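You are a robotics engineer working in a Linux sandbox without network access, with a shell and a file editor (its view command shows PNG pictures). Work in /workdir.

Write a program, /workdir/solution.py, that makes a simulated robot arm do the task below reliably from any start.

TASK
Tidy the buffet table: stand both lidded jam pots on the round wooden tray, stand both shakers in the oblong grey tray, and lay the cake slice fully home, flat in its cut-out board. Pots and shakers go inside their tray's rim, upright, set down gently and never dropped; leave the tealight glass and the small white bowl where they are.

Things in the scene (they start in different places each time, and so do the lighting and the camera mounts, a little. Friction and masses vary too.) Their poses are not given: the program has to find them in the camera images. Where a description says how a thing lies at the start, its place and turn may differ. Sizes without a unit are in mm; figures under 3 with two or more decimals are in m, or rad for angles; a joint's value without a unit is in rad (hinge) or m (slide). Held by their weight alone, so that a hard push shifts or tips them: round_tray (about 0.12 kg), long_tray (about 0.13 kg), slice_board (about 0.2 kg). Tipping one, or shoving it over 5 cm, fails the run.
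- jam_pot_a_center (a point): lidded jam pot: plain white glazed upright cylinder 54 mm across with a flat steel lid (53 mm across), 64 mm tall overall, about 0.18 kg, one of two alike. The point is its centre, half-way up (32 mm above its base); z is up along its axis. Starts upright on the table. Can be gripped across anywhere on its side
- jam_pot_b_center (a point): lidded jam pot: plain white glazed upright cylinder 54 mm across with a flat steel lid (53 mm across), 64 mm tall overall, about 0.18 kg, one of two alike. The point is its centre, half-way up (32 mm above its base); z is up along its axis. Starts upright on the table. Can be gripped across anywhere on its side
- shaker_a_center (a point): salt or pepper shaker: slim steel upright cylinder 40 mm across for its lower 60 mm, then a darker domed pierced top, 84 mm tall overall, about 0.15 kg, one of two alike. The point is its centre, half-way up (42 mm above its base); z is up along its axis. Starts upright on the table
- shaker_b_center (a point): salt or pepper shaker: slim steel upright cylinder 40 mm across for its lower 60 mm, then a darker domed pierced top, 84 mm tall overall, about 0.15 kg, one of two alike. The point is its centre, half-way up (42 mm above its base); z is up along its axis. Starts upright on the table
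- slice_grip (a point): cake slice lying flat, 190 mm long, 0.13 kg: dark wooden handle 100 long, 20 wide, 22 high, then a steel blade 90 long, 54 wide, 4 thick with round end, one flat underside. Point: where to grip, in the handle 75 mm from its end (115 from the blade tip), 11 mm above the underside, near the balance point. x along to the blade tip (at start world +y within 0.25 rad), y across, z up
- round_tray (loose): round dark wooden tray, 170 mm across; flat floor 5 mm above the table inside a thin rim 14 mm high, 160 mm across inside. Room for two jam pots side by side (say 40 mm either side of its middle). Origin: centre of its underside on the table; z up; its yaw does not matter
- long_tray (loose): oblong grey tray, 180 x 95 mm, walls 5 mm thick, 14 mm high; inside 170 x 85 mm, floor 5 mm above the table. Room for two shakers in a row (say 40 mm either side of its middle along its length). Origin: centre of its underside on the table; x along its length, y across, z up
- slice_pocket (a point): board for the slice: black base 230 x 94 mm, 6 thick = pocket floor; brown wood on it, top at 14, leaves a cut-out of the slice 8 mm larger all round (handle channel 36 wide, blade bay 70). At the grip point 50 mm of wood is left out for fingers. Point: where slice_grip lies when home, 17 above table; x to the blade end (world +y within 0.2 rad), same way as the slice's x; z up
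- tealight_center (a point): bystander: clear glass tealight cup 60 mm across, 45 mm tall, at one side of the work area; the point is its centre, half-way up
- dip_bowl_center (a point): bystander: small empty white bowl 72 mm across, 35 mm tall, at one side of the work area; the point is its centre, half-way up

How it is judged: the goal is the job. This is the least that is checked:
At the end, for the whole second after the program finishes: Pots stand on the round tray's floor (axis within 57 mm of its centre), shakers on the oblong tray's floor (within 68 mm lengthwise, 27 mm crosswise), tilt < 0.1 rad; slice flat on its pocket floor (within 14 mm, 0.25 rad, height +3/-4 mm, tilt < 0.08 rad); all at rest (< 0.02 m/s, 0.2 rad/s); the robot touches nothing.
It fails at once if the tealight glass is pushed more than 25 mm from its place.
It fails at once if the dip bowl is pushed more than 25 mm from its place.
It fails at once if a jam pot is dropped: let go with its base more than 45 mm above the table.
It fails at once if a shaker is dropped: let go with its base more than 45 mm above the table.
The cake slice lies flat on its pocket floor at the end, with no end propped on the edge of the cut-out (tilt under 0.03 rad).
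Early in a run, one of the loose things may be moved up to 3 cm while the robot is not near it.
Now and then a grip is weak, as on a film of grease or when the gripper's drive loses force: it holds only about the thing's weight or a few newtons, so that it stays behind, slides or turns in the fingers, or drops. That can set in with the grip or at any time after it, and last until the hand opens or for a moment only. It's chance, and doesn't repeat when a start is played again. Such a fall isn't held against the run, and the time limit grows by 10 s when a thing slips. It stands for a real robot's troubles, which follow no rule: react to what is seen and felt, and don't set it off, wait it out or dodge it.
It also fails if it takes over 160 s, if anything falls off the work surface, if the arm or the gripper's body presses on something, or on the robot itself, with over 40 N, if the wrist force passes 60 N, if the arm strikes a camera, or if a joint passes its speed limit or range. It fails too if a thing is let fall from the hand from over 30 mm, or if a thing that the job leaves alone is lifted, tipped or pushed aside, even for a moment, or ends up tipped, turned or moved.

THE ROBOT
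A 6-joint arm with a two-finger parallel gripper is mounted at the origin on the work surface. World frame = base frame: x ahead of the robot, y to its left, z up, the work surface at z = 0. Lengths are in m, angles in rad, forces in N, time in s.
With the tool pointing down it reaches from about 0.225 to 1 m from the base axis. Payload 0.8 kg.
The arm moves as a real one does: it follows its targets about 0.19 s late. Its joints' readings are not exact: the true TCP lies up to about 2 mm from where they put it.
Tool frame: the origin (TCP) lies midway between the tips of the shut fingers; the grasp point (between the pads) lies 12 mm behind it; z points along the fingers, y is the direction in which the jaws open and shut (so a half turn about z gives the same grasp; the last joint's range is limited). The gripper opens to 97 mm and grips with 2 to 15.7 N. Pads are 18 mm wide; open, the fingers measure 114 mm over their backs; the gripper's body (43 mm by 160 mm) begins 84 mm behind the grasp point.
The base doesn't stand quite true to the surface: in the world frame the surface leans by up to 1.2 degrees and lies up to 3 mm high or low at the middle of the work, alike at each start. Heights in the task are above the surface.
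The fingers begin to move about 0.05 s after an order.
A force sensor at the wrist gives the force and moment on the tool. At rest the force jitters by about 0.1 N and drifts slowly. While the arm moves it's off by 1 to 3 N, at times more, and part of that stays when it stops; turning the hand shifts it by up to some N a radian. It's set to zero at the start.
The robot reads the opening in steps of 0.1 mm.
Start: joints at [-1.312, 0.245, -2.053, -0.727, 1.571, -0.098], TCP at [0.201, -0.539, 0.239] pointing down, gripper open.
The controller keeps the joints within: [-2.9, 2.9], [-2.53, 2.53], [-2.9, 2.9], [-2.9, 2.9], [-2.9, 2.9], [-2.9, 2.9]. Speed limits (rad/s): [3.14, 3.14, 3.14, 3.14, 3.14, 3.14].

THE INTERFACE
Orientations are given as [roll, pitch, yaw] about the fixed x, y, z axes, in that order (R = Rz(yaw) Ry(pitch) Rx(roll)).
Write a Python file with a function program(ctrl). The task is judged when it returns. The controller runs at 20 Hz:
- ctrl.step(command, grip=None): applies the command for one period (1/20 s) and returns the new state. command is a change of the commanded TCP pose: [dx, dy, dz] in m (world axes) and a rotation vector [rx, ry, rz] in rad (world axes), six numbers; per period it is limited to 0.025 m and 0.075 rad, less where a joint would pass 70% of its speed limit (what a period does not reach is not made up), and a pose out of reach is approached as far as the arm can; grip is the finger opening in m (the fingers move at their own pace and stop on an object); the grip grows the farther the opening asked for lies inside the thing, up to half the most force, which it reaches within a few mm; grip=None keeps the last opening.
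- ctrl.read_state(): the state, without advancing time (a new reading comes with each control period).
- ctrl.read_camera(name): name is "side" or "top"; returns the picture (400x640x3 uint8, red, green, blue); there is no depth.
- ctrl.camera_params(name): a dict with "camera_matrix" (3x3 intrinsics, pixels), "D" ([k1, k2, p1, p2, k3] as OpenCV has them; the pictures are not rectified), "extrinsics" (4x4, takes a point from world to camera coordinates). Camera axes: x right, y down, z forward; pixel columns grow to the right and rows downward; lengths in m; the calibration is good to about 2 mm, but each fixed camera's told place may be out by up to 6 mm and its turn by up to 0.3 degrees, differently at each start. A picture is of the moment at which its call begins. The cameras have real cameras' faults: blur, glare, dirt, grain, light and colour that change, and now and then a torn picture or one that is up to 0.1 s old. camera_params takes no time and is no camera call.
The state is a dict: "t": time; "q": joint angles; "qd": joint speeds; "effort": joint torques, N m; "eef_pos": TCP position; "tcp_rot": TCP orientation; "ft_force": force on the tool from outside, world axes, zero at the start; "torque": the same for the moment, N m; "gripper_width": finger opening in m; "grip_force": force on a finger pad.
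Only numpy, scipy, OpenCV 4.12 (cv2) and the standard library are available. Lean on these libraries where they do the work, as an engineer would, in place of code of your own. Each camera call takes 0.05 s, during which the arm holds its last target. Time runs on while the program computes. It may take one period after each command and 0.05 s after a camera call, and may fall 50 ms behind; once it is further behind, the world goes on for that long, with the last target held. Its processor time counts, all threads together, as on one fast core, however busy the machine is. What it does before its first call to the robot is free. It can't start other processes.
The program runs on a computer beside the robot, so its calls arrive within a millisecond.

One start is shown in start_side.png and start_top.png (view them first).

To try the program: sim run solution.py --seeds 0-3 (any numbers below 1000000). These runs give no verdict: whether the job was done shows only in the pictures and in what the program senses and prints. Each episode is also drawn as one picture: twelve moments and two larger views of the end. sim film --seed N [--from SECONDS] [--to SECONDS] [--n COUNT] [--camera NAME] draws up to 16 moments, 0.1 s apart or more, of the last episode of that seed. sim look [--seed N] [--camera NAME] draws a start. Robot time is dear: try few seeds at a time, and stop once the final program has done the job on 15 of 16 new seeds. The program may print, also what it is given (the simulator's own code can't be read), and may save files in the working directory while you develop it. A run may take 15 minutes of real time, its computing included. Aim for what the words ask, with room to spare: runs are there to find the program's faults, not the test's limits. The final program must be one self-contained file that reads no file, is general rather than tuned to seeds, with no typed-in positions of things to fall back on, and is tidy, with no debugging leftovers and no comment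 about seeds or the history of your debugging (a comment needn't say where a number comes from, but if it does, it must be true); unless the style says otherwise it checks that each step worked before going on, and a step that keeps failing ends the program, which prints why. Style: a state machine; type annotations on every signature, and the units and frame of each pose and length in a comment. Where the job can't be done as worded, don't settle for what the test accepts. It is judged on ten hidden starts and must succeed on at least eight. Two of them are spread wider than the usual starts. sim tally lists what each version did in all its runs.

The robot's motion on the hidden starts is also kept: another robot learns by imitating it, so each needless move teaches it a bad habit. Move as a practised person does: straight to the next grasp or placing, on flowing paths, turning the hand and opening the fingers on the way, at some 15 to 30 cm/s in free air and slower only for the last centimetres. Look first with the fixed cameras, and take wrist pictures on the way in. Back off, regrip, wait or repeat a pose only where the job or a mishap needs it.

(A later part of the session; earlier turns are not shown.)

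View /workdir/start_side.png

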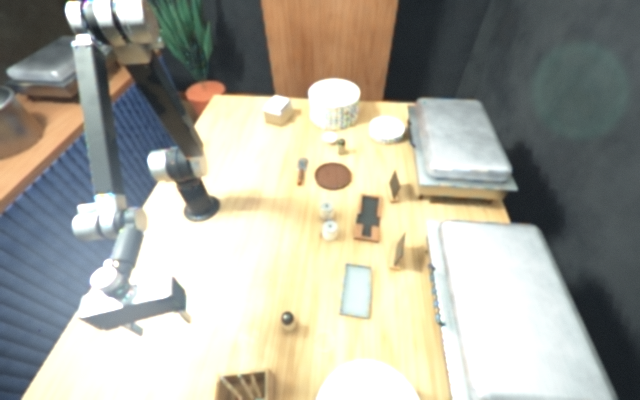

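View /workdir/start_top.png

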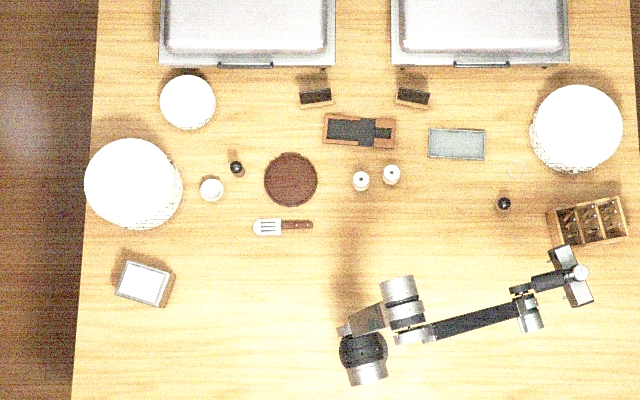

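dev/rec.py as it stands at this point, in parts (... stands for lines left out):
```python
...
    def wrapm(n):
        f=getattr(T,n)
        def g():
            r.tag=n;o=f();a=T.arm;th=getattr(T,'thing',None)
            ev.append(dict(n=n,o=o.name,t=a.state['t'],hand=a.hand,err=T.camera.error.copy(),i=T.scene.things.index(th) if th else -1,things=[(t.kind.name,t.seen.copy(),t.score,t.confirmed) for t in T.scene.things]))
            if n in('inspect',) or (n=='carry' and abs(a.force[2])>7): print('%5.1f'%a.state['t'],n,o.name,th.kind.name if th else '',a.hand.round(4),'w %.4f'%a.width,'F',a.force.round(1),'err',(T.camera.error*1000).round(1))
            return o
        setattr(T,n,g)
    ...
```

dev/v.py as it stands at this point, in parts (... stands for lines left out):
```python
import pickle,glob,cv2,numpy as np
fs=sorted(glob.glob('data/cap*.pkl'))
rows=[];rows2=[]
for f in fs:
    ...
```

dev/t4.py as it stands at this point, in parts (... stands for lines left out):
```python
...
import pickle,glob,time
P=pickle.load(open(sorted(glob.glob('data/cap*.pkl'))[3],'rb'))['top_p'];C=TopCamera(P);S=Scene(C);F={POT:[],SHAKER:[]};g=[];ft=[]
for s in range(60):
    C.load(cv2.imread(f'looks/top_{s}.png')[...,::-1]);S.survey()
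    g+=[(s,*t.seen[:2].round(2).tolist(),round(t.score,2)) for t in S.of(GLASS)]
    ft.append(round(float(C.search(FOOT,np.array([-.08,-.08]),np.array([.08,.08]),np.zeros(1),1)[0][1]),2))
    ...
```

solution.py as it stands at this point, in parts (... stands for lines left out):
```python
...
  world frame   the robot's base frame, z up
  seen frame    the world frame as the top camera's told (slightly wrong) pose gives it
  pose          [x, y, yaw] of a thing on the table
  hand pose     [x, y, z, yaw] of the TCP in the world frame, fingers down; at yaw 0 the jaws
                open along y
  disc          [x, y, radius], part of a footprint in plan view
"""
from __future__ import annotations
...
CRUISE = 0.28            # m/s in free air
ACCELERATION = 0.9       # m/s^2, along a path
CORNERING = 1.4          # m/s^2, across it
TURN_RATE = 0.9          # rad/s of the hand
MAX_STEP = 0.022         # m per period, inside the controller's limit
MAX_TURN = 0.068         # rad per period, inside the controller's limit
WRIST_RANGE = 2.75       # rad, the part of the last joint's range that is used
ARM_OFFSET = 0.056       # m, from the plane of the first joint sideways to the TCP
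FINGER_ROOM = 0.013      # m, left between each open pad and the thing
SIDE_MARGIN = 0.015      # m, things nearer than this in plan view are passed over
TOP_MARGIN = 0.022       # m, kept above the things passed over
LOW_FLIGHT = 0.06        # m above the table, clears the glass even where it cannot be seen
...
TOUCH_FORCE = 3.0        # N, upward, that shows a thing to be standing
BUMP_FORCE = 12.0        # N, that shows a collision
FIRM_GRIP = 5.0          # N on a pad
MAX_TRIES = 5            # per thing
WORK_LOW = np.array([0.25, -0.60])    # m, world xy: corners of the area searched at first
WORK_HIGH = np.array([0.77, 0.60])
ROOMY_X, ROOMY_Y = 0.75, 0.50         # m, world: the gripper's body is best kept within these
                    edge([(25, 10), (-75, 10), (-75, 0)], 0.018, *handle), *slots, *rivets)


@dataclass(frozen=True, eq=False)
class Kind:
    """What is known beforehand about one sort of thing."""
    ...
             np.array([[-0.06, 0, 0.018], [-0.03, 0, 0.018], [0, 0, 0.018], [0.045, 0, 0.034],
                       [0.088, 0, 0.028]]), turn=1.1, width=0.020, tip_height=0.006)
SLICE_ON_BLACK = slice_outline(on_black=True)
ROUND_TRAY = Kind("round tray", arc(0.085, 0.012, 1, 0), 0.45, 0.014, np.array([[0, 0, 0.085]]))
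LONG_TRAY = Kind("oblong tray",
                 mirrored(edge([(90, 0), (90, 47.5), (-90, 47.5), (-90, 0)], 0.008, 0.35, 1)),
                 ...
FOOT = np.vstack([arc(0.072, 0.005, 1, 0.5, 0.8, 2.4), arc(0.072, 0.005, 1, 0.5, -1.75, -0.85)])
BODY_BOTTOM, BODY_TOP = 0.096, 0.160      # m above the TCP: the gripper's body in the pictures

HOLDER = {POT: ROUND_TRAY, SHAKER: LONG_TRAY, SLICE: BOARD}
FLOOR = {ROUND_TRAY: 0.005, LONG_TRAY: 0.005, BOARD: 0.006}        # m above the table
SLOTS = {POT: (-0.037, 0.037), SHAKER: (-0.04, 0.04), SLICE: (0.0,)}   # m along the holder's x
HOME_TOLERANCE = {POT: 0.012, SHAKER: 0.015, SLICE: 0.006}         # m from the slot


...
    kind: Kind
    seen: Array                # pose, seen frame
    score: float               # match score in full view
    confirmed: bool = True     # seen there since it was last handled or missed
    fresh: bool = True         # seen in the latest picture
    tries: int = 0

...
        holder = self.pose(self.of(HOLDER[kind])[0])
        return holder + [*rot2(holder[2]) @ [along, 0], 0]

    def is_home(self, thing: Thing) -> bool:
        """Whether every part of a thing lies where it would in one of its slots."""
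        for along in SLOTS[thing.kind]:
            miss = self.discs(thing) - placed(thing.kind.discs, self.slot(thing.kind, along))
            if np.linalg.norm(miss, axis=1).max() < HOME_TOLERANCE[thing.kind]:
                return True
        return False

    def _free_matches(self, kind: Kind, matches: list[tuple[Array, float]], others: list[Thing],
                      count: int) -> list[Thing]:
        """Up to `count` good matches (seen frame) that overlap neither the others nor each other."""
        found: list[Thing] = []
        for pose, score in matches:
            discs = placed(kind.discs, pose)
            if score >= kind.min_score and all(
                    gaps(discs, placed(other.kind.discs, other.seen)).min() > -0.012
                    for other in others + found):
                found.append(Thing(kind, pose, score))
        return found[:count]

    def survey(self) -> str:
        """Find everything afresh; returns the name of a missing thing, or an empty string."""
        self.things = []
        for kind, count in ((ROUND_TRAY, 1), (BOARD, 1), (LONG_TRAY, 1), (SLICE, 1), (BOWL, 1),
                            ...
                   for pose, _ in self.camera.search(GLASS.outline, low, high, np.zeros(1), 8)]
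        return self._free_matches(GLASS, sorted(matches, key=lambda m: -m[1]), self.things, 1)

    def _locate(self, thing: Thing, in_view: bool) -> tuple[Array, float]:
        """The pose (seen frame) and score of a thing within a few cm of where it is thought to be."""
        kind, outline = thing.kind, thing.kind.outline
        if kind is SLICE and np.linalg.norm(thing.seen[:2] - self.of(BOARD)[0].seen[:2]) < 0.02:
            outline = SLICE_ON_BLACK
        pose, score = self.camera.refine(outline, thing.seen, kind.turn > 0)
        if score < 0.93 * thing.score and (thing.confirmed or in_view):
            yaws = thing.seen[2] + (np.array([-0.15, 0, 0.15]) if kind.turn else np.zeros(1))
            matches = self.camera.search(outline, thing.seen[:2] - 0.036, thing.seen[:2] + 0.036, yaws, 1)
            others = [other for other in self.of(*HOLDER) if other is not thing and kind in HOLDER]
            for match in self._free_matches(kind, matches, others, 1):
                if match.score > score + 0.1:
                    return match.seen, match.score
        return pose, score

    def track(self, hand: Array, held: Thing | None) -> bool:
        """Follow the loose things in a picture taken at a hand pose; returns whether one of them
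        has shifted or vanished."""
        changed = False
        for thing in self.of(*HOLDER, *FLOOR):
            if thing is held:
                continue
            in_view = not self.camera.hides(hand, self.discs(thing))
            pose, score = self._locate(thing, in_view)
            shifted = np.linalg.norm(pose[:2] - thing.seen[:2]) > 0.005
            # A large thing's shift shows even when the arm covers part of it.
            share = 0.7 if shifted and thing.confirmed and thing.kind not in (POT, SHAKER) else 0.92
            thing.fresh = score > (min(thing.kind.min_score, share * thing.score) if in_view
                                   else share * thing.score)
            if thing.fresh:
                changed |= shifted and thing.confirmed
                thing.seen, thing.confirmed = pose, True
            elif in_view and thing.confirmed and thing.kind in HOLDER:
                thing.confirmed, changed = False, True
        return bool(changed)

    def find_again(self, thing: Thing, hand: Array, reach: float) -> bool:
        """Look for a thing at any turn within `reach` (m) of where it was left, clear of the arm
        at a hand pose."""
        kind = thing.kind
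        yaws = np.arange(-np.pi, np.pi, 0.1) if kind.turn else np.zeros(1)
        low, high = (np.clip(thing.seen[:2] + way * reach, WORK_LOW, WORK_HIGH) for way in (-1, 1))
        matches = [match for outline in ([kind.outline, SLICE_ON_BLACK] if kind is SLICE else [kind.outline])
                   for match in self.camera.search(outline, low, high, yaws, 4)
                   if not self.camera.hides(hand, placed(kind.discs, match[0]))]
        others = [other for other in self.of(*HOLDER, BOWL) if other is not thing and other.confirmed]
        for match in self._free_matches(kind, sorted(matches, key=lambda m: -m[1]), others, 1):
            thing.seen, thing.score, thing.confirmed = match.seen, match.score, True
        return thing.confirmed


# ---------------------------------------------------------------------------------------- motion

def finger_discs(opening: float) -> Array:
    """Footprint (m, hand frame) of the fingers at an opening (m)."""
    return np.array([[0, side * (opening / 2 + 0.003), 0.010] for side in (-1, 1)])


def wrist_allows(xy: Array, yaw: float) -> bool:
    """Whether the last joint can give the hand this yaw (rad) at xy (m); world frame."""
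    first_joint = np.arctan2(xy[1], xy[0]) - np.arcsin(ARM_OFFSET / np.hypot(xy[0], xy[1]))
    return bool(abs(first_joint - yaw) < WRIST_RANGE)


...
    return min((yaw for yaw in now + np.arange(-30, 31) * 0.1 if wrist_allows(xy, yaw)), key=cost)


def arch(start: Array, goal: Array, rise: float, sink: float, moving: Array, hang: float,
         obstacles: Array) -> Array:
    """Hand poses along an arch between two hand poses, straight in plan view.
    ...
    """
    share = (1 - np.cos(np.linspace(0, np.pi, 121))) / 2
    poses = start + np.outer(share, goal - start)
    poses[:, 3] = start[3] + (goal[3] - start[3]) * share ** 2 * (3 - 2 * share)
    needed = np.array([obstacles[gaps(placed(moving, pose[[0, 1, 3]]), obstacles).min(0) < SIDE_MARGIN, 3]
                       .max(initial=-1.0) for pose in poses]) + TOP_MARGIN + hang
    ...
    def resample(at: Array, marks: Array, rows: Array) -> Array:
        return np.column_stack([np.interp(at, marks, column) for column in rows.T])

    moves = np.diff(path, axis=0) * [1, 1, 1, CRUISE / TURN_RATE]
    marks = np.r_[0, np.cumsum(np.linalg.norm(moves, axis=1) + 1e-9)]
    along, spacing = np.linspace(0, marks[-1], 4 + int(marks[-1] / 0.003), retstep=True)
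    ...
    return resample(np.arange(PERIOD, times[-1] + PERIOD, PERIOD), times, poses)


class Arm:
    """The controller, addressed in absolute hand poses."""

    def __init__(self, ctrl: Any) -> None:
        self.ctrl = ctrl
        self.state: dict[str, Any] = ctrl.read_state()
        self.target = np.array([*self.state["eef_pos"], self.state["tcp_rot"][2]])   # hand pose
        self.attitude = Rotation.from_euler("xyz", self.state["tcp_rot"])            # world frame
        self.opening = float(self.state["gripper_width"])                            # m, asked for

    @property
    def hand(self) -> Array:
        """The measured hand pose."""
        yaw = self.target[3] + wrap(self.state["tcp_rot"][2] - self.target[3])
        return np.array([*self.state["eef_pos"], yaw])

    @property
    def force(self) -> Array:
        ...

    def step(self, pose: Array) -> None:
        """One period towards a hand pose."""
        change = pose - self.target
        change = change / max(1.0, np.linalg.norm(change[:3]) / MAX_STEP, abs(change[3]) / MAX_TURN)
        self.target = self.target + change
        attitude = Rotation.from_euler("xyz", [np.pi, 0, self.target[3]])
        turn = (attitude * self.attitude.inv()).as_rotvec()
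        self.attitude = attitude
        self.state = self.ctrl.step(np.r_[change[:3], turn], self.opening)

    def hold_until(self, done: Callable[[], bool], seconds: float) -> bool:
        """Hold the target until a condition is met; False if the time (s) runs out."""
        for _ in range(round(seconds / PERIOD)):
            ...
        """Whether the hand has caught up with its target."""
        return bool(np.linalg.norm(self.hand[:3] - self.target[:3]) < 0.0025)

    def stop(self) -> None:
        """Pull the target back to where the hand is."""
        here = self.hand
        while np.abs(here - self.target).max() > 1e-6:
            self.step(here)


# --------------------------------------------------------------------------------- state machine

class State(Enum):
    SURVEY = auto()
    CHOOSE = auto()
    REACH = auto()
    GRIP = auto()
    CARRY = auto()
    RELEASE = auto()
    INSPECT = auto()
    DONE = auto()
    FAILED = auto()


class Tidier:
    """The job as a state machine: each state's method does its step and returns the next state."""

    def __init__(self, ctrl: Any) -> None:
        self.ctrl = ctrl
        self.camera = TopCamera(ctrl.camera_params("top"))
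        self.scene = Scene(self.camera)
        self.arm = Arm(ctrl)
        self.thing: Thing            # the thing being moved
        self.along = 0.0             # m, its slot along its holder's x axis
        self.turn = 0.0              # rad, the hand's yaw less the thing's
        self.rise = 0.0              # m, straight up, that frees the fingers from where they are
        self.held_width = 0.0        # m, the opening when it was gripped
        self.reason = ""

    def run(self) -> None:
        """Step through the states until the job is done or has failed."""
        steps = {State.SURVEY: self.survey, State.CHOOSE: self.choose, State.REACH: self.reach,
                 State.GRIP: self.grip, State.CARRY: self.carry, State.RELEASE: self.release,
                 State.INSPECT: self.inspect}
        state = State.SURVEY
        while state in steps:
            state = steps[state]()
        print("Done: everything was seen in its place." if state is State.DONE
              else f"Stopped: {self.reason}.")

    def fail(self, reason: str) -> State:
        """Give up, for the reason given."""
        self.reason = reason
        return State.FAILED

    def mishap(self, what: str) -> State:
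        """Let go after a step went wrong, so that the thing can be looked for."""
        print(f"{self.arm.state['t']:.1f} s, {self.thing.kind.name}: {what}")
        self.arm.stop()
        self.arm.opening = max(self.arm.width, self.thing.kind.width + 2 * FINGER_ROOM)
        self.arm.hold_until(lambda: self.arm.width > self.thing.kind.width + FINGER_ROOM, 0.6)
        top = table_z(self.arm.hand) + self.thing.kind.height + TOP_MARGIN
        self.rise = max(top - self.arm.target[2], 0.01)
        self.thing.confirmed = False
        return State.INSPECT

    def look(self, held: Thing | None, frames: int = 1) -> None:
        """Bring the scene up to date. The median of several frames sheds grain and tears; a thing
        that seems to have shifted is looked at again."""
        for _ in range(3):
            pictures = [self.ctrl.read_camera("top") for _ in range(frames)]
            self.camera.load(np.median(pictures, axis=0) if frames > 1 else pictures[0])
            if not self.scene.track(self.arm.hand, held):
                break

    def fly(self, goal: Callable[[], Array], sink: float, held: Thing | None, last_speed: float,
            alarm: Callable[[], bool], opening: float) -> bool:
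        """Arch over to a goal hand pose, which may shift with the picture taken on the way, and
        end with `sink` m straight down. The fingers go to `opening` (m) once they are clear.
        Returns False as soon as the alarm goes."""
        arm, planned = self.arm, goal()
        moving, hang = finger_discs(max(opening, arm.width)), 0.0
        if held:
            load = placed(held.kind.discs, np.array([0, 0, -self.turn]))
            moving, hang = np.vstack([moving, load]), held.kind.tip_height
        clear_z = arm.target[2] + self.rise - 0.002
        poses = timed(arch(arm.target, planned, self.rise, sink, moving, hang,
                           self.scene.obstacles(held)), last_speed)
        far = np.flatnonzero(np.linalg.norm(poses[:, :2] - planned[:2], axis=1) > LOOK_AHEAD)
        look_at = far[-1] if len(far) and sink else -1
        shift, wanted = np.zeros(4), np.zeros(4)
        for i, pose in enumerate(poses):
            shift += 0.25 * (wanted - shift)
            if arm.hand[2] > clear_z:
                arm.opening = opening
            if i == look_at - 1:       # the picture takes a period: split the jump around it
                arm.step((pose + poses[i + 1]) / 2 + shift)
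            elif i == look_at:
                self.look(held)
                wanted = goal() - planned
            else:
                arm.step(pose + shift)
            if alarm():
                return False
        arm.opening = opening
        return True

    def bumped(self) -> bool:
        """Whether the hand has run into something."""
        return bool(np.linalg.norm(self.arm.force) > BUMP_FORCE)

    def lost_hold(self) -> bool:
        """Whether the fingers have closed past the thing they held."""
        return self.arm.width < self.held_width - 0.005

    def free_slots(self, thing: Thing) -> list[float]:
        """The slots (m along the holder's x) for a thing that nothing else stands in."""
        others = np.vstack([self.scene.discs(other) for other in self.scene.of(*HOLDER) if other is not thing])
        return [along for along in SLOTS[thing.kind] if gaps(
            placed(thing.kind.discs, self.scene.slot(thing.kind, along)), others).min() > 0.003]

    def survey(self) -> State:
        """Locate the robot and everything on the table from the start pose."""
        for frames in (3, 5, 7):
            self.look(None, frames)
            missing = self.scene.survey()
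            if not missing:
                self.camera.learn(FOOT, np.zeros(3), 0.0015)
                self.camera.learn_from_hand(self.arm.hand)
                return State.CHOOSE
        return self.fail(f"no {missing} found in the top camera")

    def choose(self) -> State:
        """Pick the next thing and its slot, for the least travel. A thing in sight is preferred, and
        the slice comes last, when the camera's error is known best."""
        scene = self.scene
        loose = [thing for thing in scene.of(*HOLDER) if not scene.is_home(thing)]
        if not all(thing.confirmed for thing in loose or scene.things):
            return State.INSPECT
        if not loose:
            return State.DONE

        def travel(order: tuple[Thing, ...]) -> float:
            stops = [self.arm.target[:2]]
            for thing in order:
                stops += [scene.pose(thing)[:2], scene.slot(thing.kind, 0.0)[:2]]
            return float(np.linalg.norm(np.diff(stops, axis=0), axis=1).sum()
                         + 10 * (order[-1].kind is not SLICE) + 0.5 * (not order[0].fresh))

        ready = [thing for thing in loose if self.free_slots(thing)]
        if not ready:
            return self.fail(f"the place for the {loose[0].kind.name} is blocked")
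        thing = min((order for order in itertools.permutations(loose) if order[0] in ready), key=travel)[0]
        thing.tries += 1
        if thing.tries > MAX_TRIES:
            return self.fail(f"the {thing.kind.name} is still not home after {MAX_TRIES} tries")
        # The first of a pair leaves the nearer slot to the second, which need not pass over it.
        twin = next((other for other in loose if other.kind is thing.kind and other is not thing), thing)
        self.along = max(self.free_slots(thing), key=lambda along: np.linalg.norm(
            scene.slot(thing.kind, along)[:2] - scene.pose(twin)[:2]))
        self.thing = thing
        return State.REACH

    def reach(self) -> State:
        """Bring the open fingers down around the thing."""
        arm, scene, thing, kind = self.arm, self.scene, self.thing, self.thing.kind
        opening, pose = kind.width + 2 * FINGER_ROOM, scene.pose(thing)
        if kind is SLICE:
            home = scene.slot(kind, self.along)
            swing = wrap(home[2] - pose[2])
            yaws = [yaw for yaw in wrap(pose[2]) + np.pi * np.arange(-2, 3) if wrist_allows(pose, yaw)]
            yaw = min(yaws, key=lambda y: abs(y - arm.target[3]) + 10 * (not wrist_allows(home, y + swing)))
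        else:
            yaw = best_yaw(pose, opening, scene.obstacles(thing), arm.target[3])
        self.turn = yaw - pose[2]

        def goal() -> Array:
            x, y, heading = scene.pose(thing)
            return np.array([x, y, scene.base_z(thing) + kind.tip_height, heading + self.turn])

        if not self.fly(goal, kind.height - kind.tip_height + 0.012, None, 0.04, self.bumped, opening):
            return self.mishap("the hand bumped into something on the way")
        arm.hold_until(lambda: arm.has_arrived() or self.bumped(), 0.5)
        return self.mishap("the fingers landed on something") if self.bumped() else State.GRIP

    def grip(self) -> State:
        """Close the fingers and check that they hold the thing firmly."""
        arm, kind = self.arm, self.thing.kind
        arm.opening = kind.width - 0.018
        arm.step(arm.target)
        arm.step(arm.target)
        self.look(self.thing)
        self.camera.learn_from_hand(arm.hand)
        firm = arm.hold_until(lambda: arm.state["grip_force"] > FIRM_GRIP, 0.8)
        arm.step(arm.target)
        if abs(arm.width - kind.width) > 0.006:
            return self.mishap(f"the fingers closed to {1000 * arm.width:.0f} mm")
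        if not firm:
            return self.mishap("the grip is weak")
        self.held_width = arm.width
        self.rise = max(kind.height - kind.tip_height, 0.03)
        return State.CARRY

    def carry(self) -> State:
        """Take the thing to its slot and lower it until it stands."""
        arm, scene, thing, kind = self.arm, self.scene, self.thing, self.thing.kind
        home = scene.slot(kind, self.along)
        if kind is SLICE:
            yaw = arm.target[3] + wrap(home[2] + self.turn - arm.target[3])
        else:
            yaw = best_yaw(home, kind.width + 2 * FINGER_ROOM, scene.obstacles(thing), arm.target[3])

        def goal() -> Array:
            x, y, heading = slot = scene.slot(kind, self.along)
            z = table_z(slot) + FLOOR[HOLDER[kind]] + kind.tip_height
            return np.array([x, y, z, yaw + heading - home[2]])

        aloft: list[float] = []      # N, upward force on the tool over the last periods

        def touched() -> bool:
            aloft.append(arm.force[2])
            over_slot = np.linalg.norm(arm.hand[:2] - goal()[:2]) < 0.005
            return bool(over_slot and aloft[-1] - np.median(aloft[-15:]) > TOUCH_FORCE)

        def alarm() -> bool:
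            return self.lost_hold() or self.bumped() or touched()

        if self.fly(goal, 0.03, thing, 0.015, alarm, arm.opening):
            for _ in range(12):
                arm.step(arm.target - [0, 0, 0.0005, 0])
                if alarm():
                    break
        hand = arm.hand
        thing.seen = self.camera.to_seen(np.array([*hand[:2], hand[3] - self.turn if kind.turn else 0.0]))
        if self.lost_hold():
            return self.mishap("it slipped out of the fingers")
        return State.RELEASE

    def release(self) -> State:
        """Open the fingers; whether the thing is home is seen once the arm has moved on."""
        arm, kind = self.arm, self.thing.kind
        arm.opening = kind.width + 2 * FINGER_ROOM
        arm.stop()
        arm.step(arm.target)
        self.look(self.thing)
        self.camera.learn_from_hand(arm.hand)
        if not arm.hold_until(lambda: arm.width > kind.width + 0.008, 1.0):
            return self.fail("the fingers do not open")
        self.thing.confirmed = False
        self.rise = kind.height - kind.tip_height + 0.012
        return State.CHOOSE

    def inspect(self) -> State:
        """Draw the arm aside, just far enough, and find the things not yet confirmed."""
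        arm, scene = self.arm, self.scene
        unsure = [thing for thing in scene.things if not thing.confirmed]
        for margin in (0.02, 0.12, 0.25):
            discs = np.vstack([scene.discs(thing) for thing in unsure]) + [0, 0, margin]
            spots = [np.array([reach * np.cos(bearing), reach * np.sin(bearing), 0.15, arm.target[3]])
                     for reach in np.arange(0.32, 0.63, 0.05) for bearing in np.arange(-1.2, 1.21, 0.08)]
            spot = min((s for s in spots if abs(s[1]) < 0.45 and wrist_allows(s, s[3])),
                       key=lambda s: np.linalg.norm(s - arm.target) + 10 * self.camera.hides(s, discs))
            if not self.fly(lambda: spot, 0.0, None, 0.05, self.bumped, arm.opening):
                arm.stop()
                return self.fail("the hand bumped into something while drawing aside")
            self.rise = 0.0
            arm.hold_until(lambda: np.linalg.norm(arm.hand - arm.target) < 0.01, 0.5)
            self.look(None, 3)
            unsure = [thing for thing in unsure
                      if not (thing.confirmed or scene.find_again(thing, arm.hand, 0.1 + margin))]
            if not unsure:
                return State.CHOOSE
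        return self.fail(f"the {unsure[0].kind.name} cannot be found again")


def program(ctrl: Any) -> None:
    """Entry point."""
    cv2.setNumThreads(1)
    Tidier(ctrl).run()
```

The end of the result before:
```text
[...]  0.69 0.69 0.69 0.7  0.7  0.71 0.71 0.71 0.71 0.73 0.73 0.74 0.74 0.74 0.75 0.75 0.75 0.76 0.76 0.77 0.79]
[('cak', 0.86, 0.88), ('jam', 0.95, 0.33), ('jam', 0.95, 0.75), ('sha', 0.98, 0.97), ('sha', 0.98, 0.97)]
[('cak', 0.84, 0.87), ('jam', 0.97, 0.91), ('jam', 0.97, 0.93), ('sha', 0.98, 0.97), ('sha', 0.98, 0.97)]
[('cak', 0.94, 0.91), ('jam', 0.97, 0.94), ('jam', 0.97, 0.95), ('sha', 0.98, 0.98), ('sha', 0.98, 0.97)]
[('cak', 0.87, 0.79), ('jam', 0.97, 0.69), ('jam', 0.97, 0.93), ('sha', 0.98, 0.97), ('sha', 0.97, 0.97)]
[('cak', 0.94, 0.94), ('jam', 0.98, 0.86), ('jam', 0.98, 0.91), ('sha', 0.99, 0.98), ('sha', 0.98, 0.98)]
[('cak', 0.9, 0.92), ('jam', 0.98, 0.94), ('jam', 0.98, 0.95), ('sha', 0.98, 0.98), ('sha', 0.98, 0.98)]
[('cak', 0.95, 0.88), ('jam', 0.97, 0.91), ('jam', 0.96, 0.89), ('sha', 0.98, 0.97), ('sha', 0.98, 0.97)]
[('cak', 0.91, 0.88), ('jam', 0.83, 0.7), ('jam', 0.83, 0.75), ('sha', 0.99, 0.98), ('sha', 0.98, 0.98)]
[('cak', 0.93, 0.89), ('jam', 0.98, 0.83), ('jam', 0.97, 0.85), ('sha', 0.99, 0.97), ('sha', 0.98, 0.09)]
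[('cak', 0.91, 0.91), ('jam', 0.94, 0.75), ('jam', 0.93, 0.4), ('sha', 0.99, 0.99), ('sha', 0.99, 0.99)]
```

```bash
cd /workdir; cp solution.py dev/v1.py; python3 - <<'E'
s=open('solution.py').read()
def rep(a,b):
    global s
    assert a in s,a
    s=s.replace(a,b)
def between(a,b,new):
    global s
    i=s.index(a);j=s.index(b,i);s=s[:i]+new+s[j:]
rep('''  hand pose     [x, y, z, yaw] of the TCP in the world frame, fingers down; at yaw 0 the jaws
                open along y
''','''  hand pose     [x, y, z, yaw, tilt] of the TCP in the world frame. At zero the fingers point down
                and the jaws open along y; tilt leans the gripper's body towards the heading yaw
''')
rep("FINGER_ROOM = 0.013      # m, left between each open pad and the thing\n","PAD_DEPTH = 0.012        # m, from the TCP back to the grasp point\n")
rep("MAX_TRIES = 5            # per thing\n","MAX_TRIES = 6            # grasps per thing\nDOUBT_PLACED = 0.015     # m, how far from where it was set down a thing may be\nDOUBT_LOST = 0.07        # m, the same for a thing that was dropped or has vanished\n")
between("@dataclass(frozen=True, eq=False)","ROUND_TRAY = Kind",'''def pot_outline(light: float, warm: float) -> Array:
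    """A pot's lid, with the given contrast at its edge, and the dark knob on it."""
    return np.vstack([arc(0.027, 0.062, light, warm), arc(0.006, 0.064, 1.8, 0)])


@dataclass(frozen=True, eq=False)
class Kind:
    """What is known beforehand about one sort of thing."""
    name: str
    outline: Array
    min_score: float          # the least match score (0 to 1) that counts as seeing it
    height: float             # m, above its base
    discs: Array              # footprint, m, own frame
    turn: float = 0.0         # rad either side of world +y searched for its x axis; 0 if round
    width: float = 0.0        # m, between the pads when gripped
    opening: float = 0.0      # m, between the pads before and after
    tip_height: float = 0.0   # m, of the fingertips above its base when gripped


POT = Kind("jam pot", pot_outline(0, 1), 0.70, 0.064, np.array([[0, 0, 0.027]]),
           width=0.054, opening=0.082, tip_height=0.025)
SHAKER = Kind("shaker", arc(0.0195, 0.065, 1, 0), 0.76, 0.084, np.array([[0, 0, 0.020]]),
              width=0.040, opening=0.068, tip_height=0.033)
# Origin under its middle, x towards its dome.
FALLEN_SHAKER = Kind("fallen shaker",
                     mirrored(arc(0.019, 0.022, 1, 0, stop=np.pi / 2, centre_x=0.023),
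                              edge([(21, 17), (21, 0)], 0.035, 1.5, 0),
                              edge([(18, 20), (-42, 20), (-42, 0)], 0.022, 0, 0.8)),
                     0.52, 0.040, np.array([[x, 0, 0.021] for x in (-0.025, 0, 0.022)]),
                     turn=np.pi, width=0.040, opening=0.068, tip_height=0.012)
SLICE = Kind("cake slice", slice_outline(on_black=False), 0.55, 0.022,
             np.array([[-0.06, 0, 0.018], [-0.03, 0, 0.018], [0, 0, 0.018], [0.045, 0, 0.034],
                       [0.088, 0, 0.028]]), turn=1.1, width=0.020, opening=0.042, tip_height=0.006)
''')
rep('''HOLDER = {POT''','''LOOSE = (POT, SHAKER, FALLEN_SHAKER, SLICE)
HOLDER = {POT''')
rep('''HOME_TOLERANCE = {''','''IN_HOLDER = {POT: pot_outline(-0.7, 0.4), SLICE: slice_outline(on_black=True)}   # outlines there
HOME_TOLERANCE = {''')
rep('''    confirmed: bool = True     # seen there since it was last handled or missed
''','''    doubt: float = 0.0         # m, how far from there it may be; 0 once it has been seen there
''')
between("    def is_home(self","    def _free_matches",'''    def is_home(self, thing: Thing) -> bool:
        """Whether every part of a thing lies where it would in one of its slots."""
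        for along in SLOTS.get(thing.kind, ()):
            miss = self.discs(thing) - placed(thing.kind.discs, self.slot(thing.kind, along))
            if np.linalg.norm(miss, axis=1).max() < HOME_TOLERANCE[thing.kind]:
                return True
        return False

    def free_slots(self, thing: Thing) -> list[float]:
        """The slots (m along the holder's x) for a thing that nothing else stands in."""
        others = np.vstack([self.discs(other) for other in self.of(*LOOSE) if other is not thing])
        return [along for along in SLOTS[thing.kind]
                if gaps(placed(thing.kind.discs, self.slot(thing.kind, along)), others).min() > 0.003]

    def free_spot(self, thing: Thing) -> Array:
        """World xy (m) of a roomy spot on the table near a thing."""
        others = np.vstack([self.discs(other) for other in self.things if other is not thing])
        spots = np.array(list(itertools.product(np.arange(0.34, 0.6, 0.02), np.arange(-0.34, 0.35, 0.02), [0])))
        room = np.minimum(gaps(spots, others).min(1), 0.12)
        return spots[np.argmax(room - 0.1 * np.linalg.norm(spots[:, :2] - thing.seen[:2], axis=1)), :2]

''')
between("    def _locate(self","# ---------------------------------------------------------------------------------------- motion",'''    def _locate(self, thing: Thing, in_view: bool) -> tuple[Array, float]:
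        """The pose (seen frame) and score of a thing within a few cm of where it is thought to be."""
        kind, outline = thing.kind, thing.kind.outline
        if kind in IN_HOLDER and np.linalg.norm(thing.seen[:2] - self.of(HOLDER[kind])[0].seen[:2]) < 0.055:
            outline = IN_HOLDER[kind]
        pose, score = self.camera.refine(outline, thing.seen, kind.turn > 0)
        if score < 0.93 * thing.score and (in_view or not thing.doubt):
            yaws = thing.seen[2] + (np.array([-0.15, 0, 0.15]) if kind.turn else np.zeros(1))
            matches = self.camera.search(outline, thing.seen[:2] - 0.036, thing.seen[:2] + 0.036, yaws, 1)
            others = [other for other in self.of(*LOOSE) if other is not thing and kind in LOOSE]
            for match in self._free_matches(kind, matches, others, 1):
                if match.score > score + 0.1:
                    return match.seen, match.score
        return pose, score

    def track(self, hand: Array, held: Thing | None) -> bool:
        """Follow the loose things in a picture taken at a hand pose; returns whether one of them
        has shifted or vanished."""
        changed = False
        for thing in self.of(*LOOSE, *FLOOR):
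            if thing is held or thing.doubt >= DOUBT_LOST:
                continue
            in_view = not self.camera.hides(hand, self.discs(thing))
            pose, score = self._locate(thing, in_view)
            shifted = not thing.doubt and np.linalg.norm(pose[:2] - thing.seen[:2]) > 0.005
            # A large thing's shift shows even when the arm covers part of it.
            needed = thing.score * (0.7 if shifted and thing.kind not in (POT, SHAKER) else 0.92)
            thing.fresh = score > (min(needed, thing.kind.min_score) if in_view else needed)
            if thing.fresh:
                thing.seen, thing.doubt, changed = pose, 0.0, changed or shifted
            elif in_view and not thing.doubt and thing.kind in LOOSE:
                thing.doubt, changed = DOUBT_PLACED, True
        return bool(changed)

    def find_again(self, thing: Thing, hand: Array) -> None:
        """Look for a thing in doubt at any turn, clear of the arm at a hand pose; if it is not
        found the doubt grows."""
        low, high = (np.clip(thing.seen[:2] + way * (thing.doubt + 0.06), WORK_LOW, WORK_HIGH)
                     for way in (-1, 1))
        others = [other for other in self.of(*LOOSE, BOWL) if not other.doubt]
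        found = []
        for kind in (SHAKER, FALLEN_SHAKER) if thing.kind in (SHAKER, FALLEN_SHAKER) else (thing.kind,):
            yaws = np.arange(-np.pi, np.pi, 0.12) if kind.turn else np.zeros(1)
            for outline in [kind.outline] + ([IN_HOLDER[kind]] if kind in IN_HOLDER else []):
                matches = [(pose, score) for pose, score in self.camera.search(outline, low, high, yaws, 4)
                           if not self.camera.hides(hand, placed(kind.discs, pose))]
                found += self._free_matches(kind, matches, others, 1)
        if found:
            best = max(found, key=lambda match: match.score)
            thing.kind, thing.seen, thing.score, thing.doubt = best.kind, best.seen, best.score, 0.0
        else:
            thing.doubt += DOUBT_LOST


''')
rep('''def arch(start''','''def attitude(hand: Array) -> Rotation:
    """The tool's orientation (world frame) at a hand pose."""
    return Rotation.from_euler("xyz", [np.pi, hand[4], hand[3]])


def leaning(grasp: Array, yaw: float, tilt: float) -> Array:
    """The hand pose with its grasp point at `grasp` (m, xyz) and the given angles (rad); world frame."""
    hand = np.array([*grasp, yaw, tilt])
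    hand[:3] += attitude(hand).apply([0, 0, PAD_DEPTH])
    return hand


def leaning_room(hand: Array, obstacles: Array) -> float:
    """Least room (m) that the gripper's body and the wrist have at a hand pose, from the obstacles
    (world frame), the table and the tall things around the work; negative if the pose is awkward."""
    turned = attitude(hand)
    body = hand[:3] + turned.apply([[0, y, -z] for y in (-0.06, 0, 0.06) for z in (0.115, 0.145)])
    knuckle = hand[:3] + turned.apply([0, 0, -0.185])
    # The wrist link lies in the arm's plane, square to the fingers.
    sideways = np.array([-knuckle[1], knuckle[0], 0]) / np.hypot(knuckle[0], knuckle[1])
    link = np.cross(sideways, turned.apply([0, 0, 1]))
    if np.linalg.norm(link) < 0.6 or not wrist_allows(knuckle, hand[3], 0.4):
        return -1.0
    wrist = knuckle + 0.147 * link / np.linalg.norm(link)
    centres = np.vstack([body, np.linspace(knuckle, wrist, 4), wrist - 0.05 * sideways])
    radii = np.r_[np.full(6, 0.028), np.full(3, 0.03), 0.04, 0.04]
    bottom = centres[:, 2] - radii
    from_things = np.maximum(gaps(np.column_stack([centres[:, :2], radii]), obstacles),
                             bottom[:, None] - obstacles[:, 3])
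    inside = np.minimum(ROOMY_X - centres[:, 0], ROOMY_Y - np.abs(centres[:, 1])) - radii + 0.03
    return float(min(from_things.min(), np.maximum(inside, bottom - 0.13).min(), bottom.min() - 0.02))


def arch(start''')
rep('''def wrist_allows(xy: Array, yaw: float) -> bool:
    """Whether the last joint can give the hand this yaw (rad) at xy (m); world frame."""''','''def wrist_allows(xy: Array, yaw: float, spare: float = 0.0) -> bool:
    """Whether the last joint can give the hand this yaw at xy (m, world frame) with an angle to
    spare (rad)."""''')
rep("< WRIST_RANGE)","< WRIST_RANGE - spare)")
rep("    poses[:, 3] = start[3] + (goal[3] - start[3]) * share ** 2 * (3 - 2 * share)","    poses[:, 3:] = start[3:] + np.outer(share ** 2 * (3 - 2 * share), goal[3:] - start[3:])")
rep("[1, 1, 1, CRUISE / TURN_RATE]","[1, 1, 1, CRUISE / TURN_RATE, CRUISE / TILT_RATE]")
rep("TURN_RATE = 0.9          # rad/s of the hand\n","TURN_RATE = 0.9          # rad/s of the hand's yaw\nTILT_RATE = 0.6          # rad/s of its tilt\n")
between("class Arm:","    @property\n    def force",'''class Arm:
    """The controller, addressed in absolute hand poses."""

    def __init__(self, ctrl: Any) -> None:
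        self.ctrl = ctrl
        self.state: dict[str, Any] = ctrl.read_state()
        self.target = np.array([*self.state["eef_pos"], self.state["tcp_rot"][2], 0.0])   # hand pose
        self.opening = float(self.state["gripper_width"])                                 # m, asked for

    @property
    def hand(self) -> Array:
        """The measured hand pose."""
        _, tilt, yaw = self.state["tcp_rot"]
        return np.array([*self.state["eef_pos"], self.target[3] + wrap(yaw - self.target[3]), tilt])

''')
between("        change = pose - self.target","    def hold_until",'''        change = pose - self.target
        change /= max(1.0, np.linalg.norm(change[:3]) / MAX_STEP, np.linalg.norm(change[3:]) / MAX_TURN)
        turn = (attitude(self.target + change) * attitude(self.target).inv()).as_rotvec()
        self.target = self.target + change
        self.state = self.ctrl.step(np.r_[change[:3], turn], self.opening)

''')
between("    def stop(self)","def program(",'''    def stop(self) -> None:
        """Pull the target back to where the hand is, so that it presses no further."""
        here = np.r_[self.hand[:3], self.target[3:]]
        while np.abs(here - self.target).max() > 1e-6:
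            self.step(here)


# -------------------------------------------------------------------------------------- planning

@dataclass
class Transfer:
    """One pick and place. The hand poses are functions, as they follow the latest picture."""
    thing: Thing
    pick: Callable[[], Array]
    place: Callable[[], Array]
    turn: float                # rad, the hand's yaw less the thing's
    becomes: Kind              # what the thing is once it has been set down


def pick_height(scene: Scene, thing: Thing, hand_yaw: float) -> float:
    """World z (m) for the fingertips on a thing; they keep above the edge of a holder it lies beside
    or across. The hand's yaw (rad) is in the world frame."""
    pose, z = scene.pose(thing), scene.base_z(thing) + thing.kind.tip_height
    fingers = placed(finger_discs(thing.kind.opening), np.array([*pose[:2], hand_yaw]))
    for holder in scene.of(*FLOOR):
        in_finger_gap = holder.kind is BOARD and np.linalg.norm(thing.seen[:2] - holder.seen[:2]) < 0.012
        if gaps(fingers, scene.discs(holder)).min() < -0.002 and not in_finger_gap:
            z = max(z, table_z(pose) + holder.kind.height + 0.003)
    return z


def plan_homing(scene: Scene, thing: Thing, along: float, now: float) -> Transfer:
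    """Take a thing to the slot `along` m from its holder's origin, the hand's yaw being `now`
    (rad, world frame)."""
    kind, pose, home = thing.kind, scene.pose(thing), scene.slot(thing.kind, along)
    if kind is SLICE:
        swing = wrap(home[2] - pose[2])
        pick_yaw = min((yaw for yaw in wrap(pose[2]) + np.pi * np.arange(-2, 3) if wrist_allows(pose, yaw)),
                       key=lambda yaw: abs(yaw - now) + 10 * (not wrist_allows(home, yaw + swing)))
        place_yaw = pick_yaw + swing
    else:
        pick_yaw = best_yaw(pose, kind.opening, scene.obstacles(thing), now)
        place_yaw = best_yaw(home, kind.opening, scene.obstacles(thing), pick_yaw)

    def pick() -> Array:
        x, y, heading = scene.pose(thing)
        return np.array([x, y, pick_height(scene, thing, pick_yaw), pick_yaw + heading - pose[2], 0.0])

    def place() -> Array:
        x, y, heading = slot = scene.slot(kind, along)
        z = table_z(slot) + FLOOR[HOLDER[kind]] + kind.tip_height
        return np.array([x, y, z, place_yaw + heading - home[2], 0.0])

    return Transfer(thing, pick, place, pick_yaw - pose[2], kind)


def plan_upending(scene: Scene, thing: Thing) -> Transfer | None:
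    """Stand a fallen shaker on a free spot: grip it leaning towards its dome, and swing the hand a
    quarter turn about the jaws' axis. None if there is no room for that."""
    pose, spot, obstacles = scene.pose(thing), scene.free_spot(thing), scene.obstacles(thing)
    lying = np.array([*pose[:2], pick_height(scene, thing, pose[2]) + PAD_DEPTH])
    standing = np.array([*spot, table_z(spot) + SHAKER.height / 2])
    options = []
    for half_turns, lean in itertools.product(range(-2, 3), np.radians([15, 25, 35, 45, 60])):
        way = (-1) ** half_turns
        pick = leaning(lying, wrap(pose[2]) + half_turns * np.pi, way * lean)
        pick_room = leaning_room(pick, obstacles)
        for yaw in np.arange(-3, 3.1, 0.3) if pick_room > 0 else ():
            place = leaning(standing, yaw, way * (lean - np.pi / 2))
            room = min(pick_room, leaning_room(place, obstacles), 0.03)
            if room > 0:
                options.append((room - 0.003 * abs(yaw - pick[3]) - 0.005 * abs(lean - np.pi / 4), pick, place))
    if not options:
        return None
    _, pick, place = max(options, key=lambda option: option[0])
    return Transfer(thing, lambda: pick, lambda: place, pick[3] - pose[2], SHAKER)


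# --------------------------------------------------------------------------------- state machine

class State(Enum):
    """The steps of the job."""
    SURVEY = auto()
    CHOOSE = auto()
    REACH = auto()
    GRIP = auto()
    CARRY = auto()
    RELEASE = auto()
    INSPECT = auto()
    DONE = auto()
    FAILED = auto()


class Tidier:
    """The job as a state machine: each state's method does its step and returns the next state."""

    def __init__(self, ctrl: Any) -> None:
        self.ctrl = ctrl
        self.camera = TopCamera(ctrl.camera_params("top"))
        self.scene = Scene(self.camera)
        self.arm = Arm(ctrl)
        self.job: Transfer           # set by CHOOSE
        self.rise = 0.0              # m, straight up, that frees the fingers from where they are
        self.held_width = 0.0        # m, the opening on the thing when it was gripped
        self.reason = ""             # why the job failed

    def run(self) -> None:
        """Step through the states until the job is done or has failed."""
        steps = {State.SURVEY: self.survey, State.CHOOSE: self.choose, State.REACH: self.reach,
                 State.GRIP: self.grip, State.CARRY: self.carry, State.RELEASE: self.release,
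                 State.INSPECT: self.inspect}
        state = State.SURVEY
        while state in steps:
            state = steps[state]()
        print("Done: everything was seen in its place." if state is State.DONE
              else f"Stopped: {self.reason}.")

    def survey(self) -> State:
        """Locate the robot and everything on the table from the start pose."""
        for frames in (3, 5, 7):
            self.take_picture(frames)
            missing = self.scene.survey()
            if not missing:
                self.camera.learn(FOOT, np.zeros(3), 0.0015)
                self.camera.learn_from_hand(self.arm.hand)
                return State.CHOOSE
        return self.fail(f"no {missing} found in the top camera")

    def choose(self) -> State:
        """Plan the next transfer, for the least travel. A thing in sight is preferred, and the slice
        comes last, when the camera's error is known best."""
        scene = self.scene
        astray = [thing for thing in scene.of(*LOOSE) if not scene.is_home(thing) or thing.doubt >= DOUBT_LOST]
        if any(thing.doubt for thing in astray or scene.things):
            return State.INSPECT
        if not astray:
            return State.DONE

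        def travel(order: tuple[Thing, ...]) -> float:
            stops = [self.arm.target[:2]]
            for thing in order:
                stops += [scene.pose(thing)[:2], scene.slot(thing.kind, 0.0)[:2]]
            return float(np.linalg.norm(np.diff(stops, axis=0), axis=1).sum()
                         + 10 * (order[-1].kind is not SLICE) + 0.5 * (not order[0].fresh))

        fallen = scene.of(FALLEN_SHAKER)
        job = plan_upending(scene, fallen[0]) if fallen else None
        if not job:
            orders = [order for order in itertools.permutations(t for t in astray if t not in fallen)
                      if order and scene.free_slots(order[0])]
            if not orders:
                return self.fail(f"there is no room to move the {astray[0].kind.name}")
            thing, *rest = min(orders, key=travel)
            # The first of a pair leaves the nearer slot to the second, which need not pass over it.
            twin = next((other for other in rest if other.kind is thing.kind), thing)
            along = max(scene.free_slots(thing), key=lambda along: np.linalg.norm(
                scene.slot(thing.kind, along)[:2] - scene.pose(twin)[:2]))
            job = plan_homing(scene, thing, along, self.arm.target[3])
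        self.job = job
        job.thing.tries += 1
        if job.thing.tries > MAX_TRIES:
            return self.fail(f"the {job.thing.kind.name} is still not home after {MAX_TRIES} tries")
        return State.REACH

    def reach(self) -> State:
        """Bring the open fingers down around the thing."""
        arm, kind = self.arm, self.job.thing.kind
        if self.fly(self.job.pick, kind.height - kind.tip_height + 0.012, 0.04, kind.opening, self.bumped):
            arm.hold_until(lambda: arm.has_arrived() or self.bumped(), 0.5)
            if not self.bumped():
                return State.GRIP
        arm.stop()
        return self.mishap("the hand ran into something on the way")

    def grip(self) -> State:
        """Close the fingers and check that they hold the thing firmly."""
        arm, kind = self.arm, self.job.thing.kind
        arm.opening = kind.width - 0.018
        arm.step(arm.target)
        arm.step(arm.target)
        self.look_at_rest()
        firm = arm.hold_until(lambda: arm.state["grip_force"] > FIRM_GRIP, 0.8)
        arm.step(arm.target)
        if abs(arm.width - kind.width) > 0.006:
            return self.mishap(f"the fingers closed to {1000 * arm.width:.0f} mm")
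        if not firm:
            print(f"{arm.state['t']:.1f} s, {kind.name}: the grip is weak")
            self.job.thing.tries += 1
            if not self.open_fingers() or self.job.thing.tries > MAX_TRIES:
                return self.fail(f"the fingers get no firm grip on the {kind.name}")
            return State.GRIP
        self.held_width = arm.width
        self.rise = max(kind.height - kind.tip_height, 0.03)
        return State.CARRY

    def carry(self) -> State:
        """Take the thing to its place and lower it until it stands."""
        arm, job = self.arm, self.job
        lifts: list[float] = []      # N, upward force on the tool in each period

        def arrived() -> bool:
            return bool(np.linalg.norm(arm.hand[:2] - job.place()[:2]) < 0.006)

        def must_stop() -> bool:
            lifts.append(arm.force[2])
            touched = arrived() and lifts[-1] - np.median(lifts[-15:]) > TOUCH_FORCE
            return touched or self.lost_hold() or self.bumped()

        stopped = not self.fly(job.place, 0.03, 0.015, arm.opening, must_stop, job)
        for _ in range(0 if stopped else 24):
            arm.step(arm.target - [0, 0, 0.0005, 0, 0])
            if must_stop():
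                break
        grasp = arm.hand[:3] - attitude(arm.hand).apply([0, 0, PAD_DEPTH])
        heading = arm.hand[3] - job.turn if job.becomes.turn else 0.0
        job.thing.kind, job.thing.seen = job.becomes, self.camera.to_seen(np.array([*grasp[:2], heading]))
        if self.lost_hold():
            return self.mishap("it slipped out of the fingers")
        arm.stop()
        if not arrived():
            return self.fail(f"the {job.thing.kind.name} ran into something while it was carried")
        return State.RELEASE

    def release(self) -> State:
        """Open the fingers; whether the thing is home is seen once the arm has moved on."""
        arm, thing = self.arm, self.job.thing
        arm.opening = thing.kind.opening
        arm.step(arm.target)
        self.look_at_rest()
        if not self.open_fingers():
            return self.fail("the fingers do not open")
        thing.doubt = DOUBT_PLACED if self.scene.is_home(thing) else DOUBT_LOST
        self.rise = thing.kind.height - thing.kind.tip_height + 0.012
        return State.CHOOSE

    def inspect(self) -> State:
        """Draw the arm aside, just far enough, and find the things in doubt."""
        arm, scene = self.arm, self.scene
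        unsure = [thing for thing in scene.things if thing.doubt]
        worst = max(unsure, key=lambda thing: thing.doubt)
        if worst.doubt > 4 * DOUBT_LOST:
            return self.fail(f"the {worst.kind.name} cannot be found again, or has fallen over")
        discs = np.vstack([scene.discs(thing) + [0, 0, thing.doubt] for thing in unsure])
        yaw = arm.target[3]
        spots = [np.array([reach * np.cos(bearing), reach * np.sin(bearing), 0.15, yaw, 0.0])
                 for reach in np.arange(0.32, 0.63, 0.06) for bearing in np.arange(-1.2, 1.21, 0.08)]
        spot = min((spot for spot in spots if abs(spot[1]) < 0.45 and wrist_allows(spot, yaw)),
                   key=lambda spot: np.linalg.norm(spot - arm.target) + 10 * self.camera.hides(spot, discs))
        if not self.fly(lambda: spot, 0.0, 0.05, arm.opening, self.bumped):
            arm.stop()
            return self.fail("the hand ran into something while drawing aside")
        self.rise = 0.0
        arm.hold_until(lambda: np.linalg.norm(arm.hand - arm.target) < 0.01, 0.5)
        self.look(None, 3)
        for thing in unsure:
            if thing.doubt:
                scene.find_again(thing, arm.hand)
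        return State.CHOOSE

    def fail(self, reason: str) -> State:
        """Give up, for the reason given."""
        self.reason = reason
        return State.FAILED

    def mishap(self, what: str) -> State:
        """After a step went wrong, go and look for the thing with the fingers open."""
        thing = self.job.thing
        print(f"{self.arm.state['t']:.1f} s, {thing.kind.name}: {what}")
        self.rise = max(table_z(self.arm.hand) + thing.kind.height + TOP_MARGIN - self.arm.target[2], 0.0)
        self.arm.opening = thing.kind.opening
        if self.rise and not self.open_fingers():
            return self.fail("the fingers do not open")
        thing.doubt = DOUBT_LOST
        return State.INSPECT

    def open_fingers(self) -> bool:
        """Open the fingers until they are clear of the thing; False if they stick."""
        kind = self.job.thing.kind
        self.arm.opening = kind.opening
        return self.arm.hold_until(lambda: self.arm.width > kind.width + 0.008, 1.0)

    def bumped(self) -> bool:
        """Whether the hand has run into something."""
        return bool(np.linalg.norm(self.arm.force) > BUMP_FORCE)

    def lost_hold(self) -> bool:
        """Whether the fingers have closed past the thing they held."""
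        return self.arm.width < self.held_width - 0.005

    def take_picture(self, frames: int) -> None:
        """Load a top picture; the median of several frames sheds grain and tears."""
        pictures = [self.ctrl.read_camera("top") for _ in range(frames)]
        self.camera.load(np.median(pictures, axis=0) if frames > 1 else pictures[0])

    def look(self, held: Thing | None, frames: int = 1) -> None:
        """Bring the scene up to date, looking again if something seems to have changed."""
        for _ in range(3):
            self.take_picture(frames)
            if not self.scene.track(self.arm.hand, held):
                break

    def look_at_rest(self) -> None:
        """While the fingers move, update the scene and the camera's error, unless the hand leans."""
        if not self.arm.target[4]:
            self.look(self.job.thing)
            self.camera.learn_from_hand(self.arm.hand)

    def fly(self, goal: Callable[[], Array], sink: float, last_speed: float, opening: float,
            alarm: Callable[[], bool], load: Transfer | None = None) -> bool:
        """Arch over to a goal hand pose, which may shift with the picture taken on the way, and end
        with `sink` m straight down, slowing to `last_speed` (m/s). The fingers go to `opening` (m)
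        once they are clear. Returns False as soon as the alarm goes."""
        arm, planned, held = self.arm, goal(), load.thing if load else None
        leans = bool(arm.target[4] or planned[4])
        moving, hang = finger_discs(max(opening, arm.width)), 0.0
        if leans:                      # a leaning hand sweeps wide and low
            moving, hang = np.array([[0, 0, 0.3]]), 0.05
        elif load:
            carried = placed(load.thing.kind.discs, np.array([0, 0, -load.turn]))
            moving, hang = np.vstack([moving, carried]), load.thing.kind.tip_height
        clear_z = arm.target[2] + self.rise - 0.002
        poses = timed(arch(arm.target, planned, self.rise, sink, moving, hang,
                           self.scene.obstacles(held)), last_speed)
        far = np.flatnonzero(np.linalg.norm(poses[:, :2] - planned[:2], axis=1) > LOOK_AHEAD)
        look_at = far[-1] if len(far) and sink and not leans else -1
        shift, wanted = np.zeros(5), np.zeros(5)
        for i, pose in enumerate(poses):
            shift += 0.25 * (wanted - shift)
            if arm.hand[2] > clear_z:
                arm.opening = opening
            if i == look_at - 1:       # the picture takes a period: split the jump around it
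                arm.step((pose + poses[i + 1]) / 2 + shift)
            elif i == look_at:
                self.look(held)
                wanted = goal() - planned
            else:
                arm.step(pose + shift)
            if alarm():
                return False
        arm.opening = opening
        return True


''')
rep("if not self.arm.target[4]:","if not leans(self.arm.target):")
rep("leans = bool(arm.target[4] or planned[4])","leaning_flight = leans(arm.target) or leans(planned)")
rep("        if leans:                      # a","        if leaning_flight:             # a")
rep("and not leans else","and not leaning_flight else")
rep('''def leaning(grasp''','''def leans(hand: Array) -> bool:
    """Whether a hand pose is tilted."""
    return bool(abs(hand[4]) > 0.01)


def leaning(grasp''')
open('solution.py','w').write(s)
for f in('dev/rec.py','dev/fault.py'):
    r=open(f).read()
    r=r.replace("th=getattr(T,'thing',None)","th=T.job.thing if hasattr(T,'job') else None").replace("t.confirmed)","not t.doubt)").replace("s.T.thing","s.T.job.thing")
    r=r.replace("if n in('inspect',)","if n=='choose' and o.name=='REACH' and th.kind is S.FALLEN_SHAKER: print('  upend',T.job.pick().round(3),T.job.place().round(3))\n            if n in('inspect',)")
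    open(f,'w').write(r)
E
cat > dev/t11.py <<'E'
import sys;sys.path.insert(0,'.')
from solution import *
import pickle,glob,time
np.set_printoptions(precision=3,suppress=True)
print('link for tool down',np.cross([0,1,0],[0,0,-1]))
P=pickle.load(open(sorted(glob.glob('data/cap*.pkl'))[3],'rb'))['top_p'];C=TopCamera(P);S=Scene(C);rng=np.random.default_rng(0);n=ok=0;T=0;L=[]
for s in range(0,60,3):
    C.load(cv2.imread(f'looks/top_{s}.png')[...,::-1]);S.survey();t=S.of(SHAKER)[0];a=t.seen.copy();b=S.slot(SHAKER,0)
    for k in range(10):
        t.kind=FALLEN_SHAKER;t.seen=a+(b-a)*rng.random();t.seen[2]=rng.uniform(-3.14,3.14)
        if gaps(S.discs(t),S.obstacles(t)).min()<0: continue
        t0=time.time();j=plan_upending(S,t);T=max(T,time.time()-t0);n+=1;ok+=j is not None
        if j: L.append([j.pick()[4],j.place()[4],j.place()[3]-j.pick()[3]])
print(n,ok,T,np.array(L)[:12])
E
python3 dev/t11.py
```

```text
link for tool down [-1  0  0]
184 184 0.022299766540527344 [[-0.785  0.785 -0.196]
 [-0.611  0.96  -0.105]
 [-0.436  1.134 -0.051]
 [ 0.436 -1.134  0.059]
 [-0.436  1.134  0.109]
 [-0.611  0.96  -0.019]
 [-0.611  0.96  -0.213]
 [-0.785  0.785  0.095]
 [ 0.785 -0.785  0.34 ]
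 [ 0.785 -0.785  1.086]
 [ 0.785 -0.785 -0.04 ]
 [ 0.785 -0.785 -0.024]]
```

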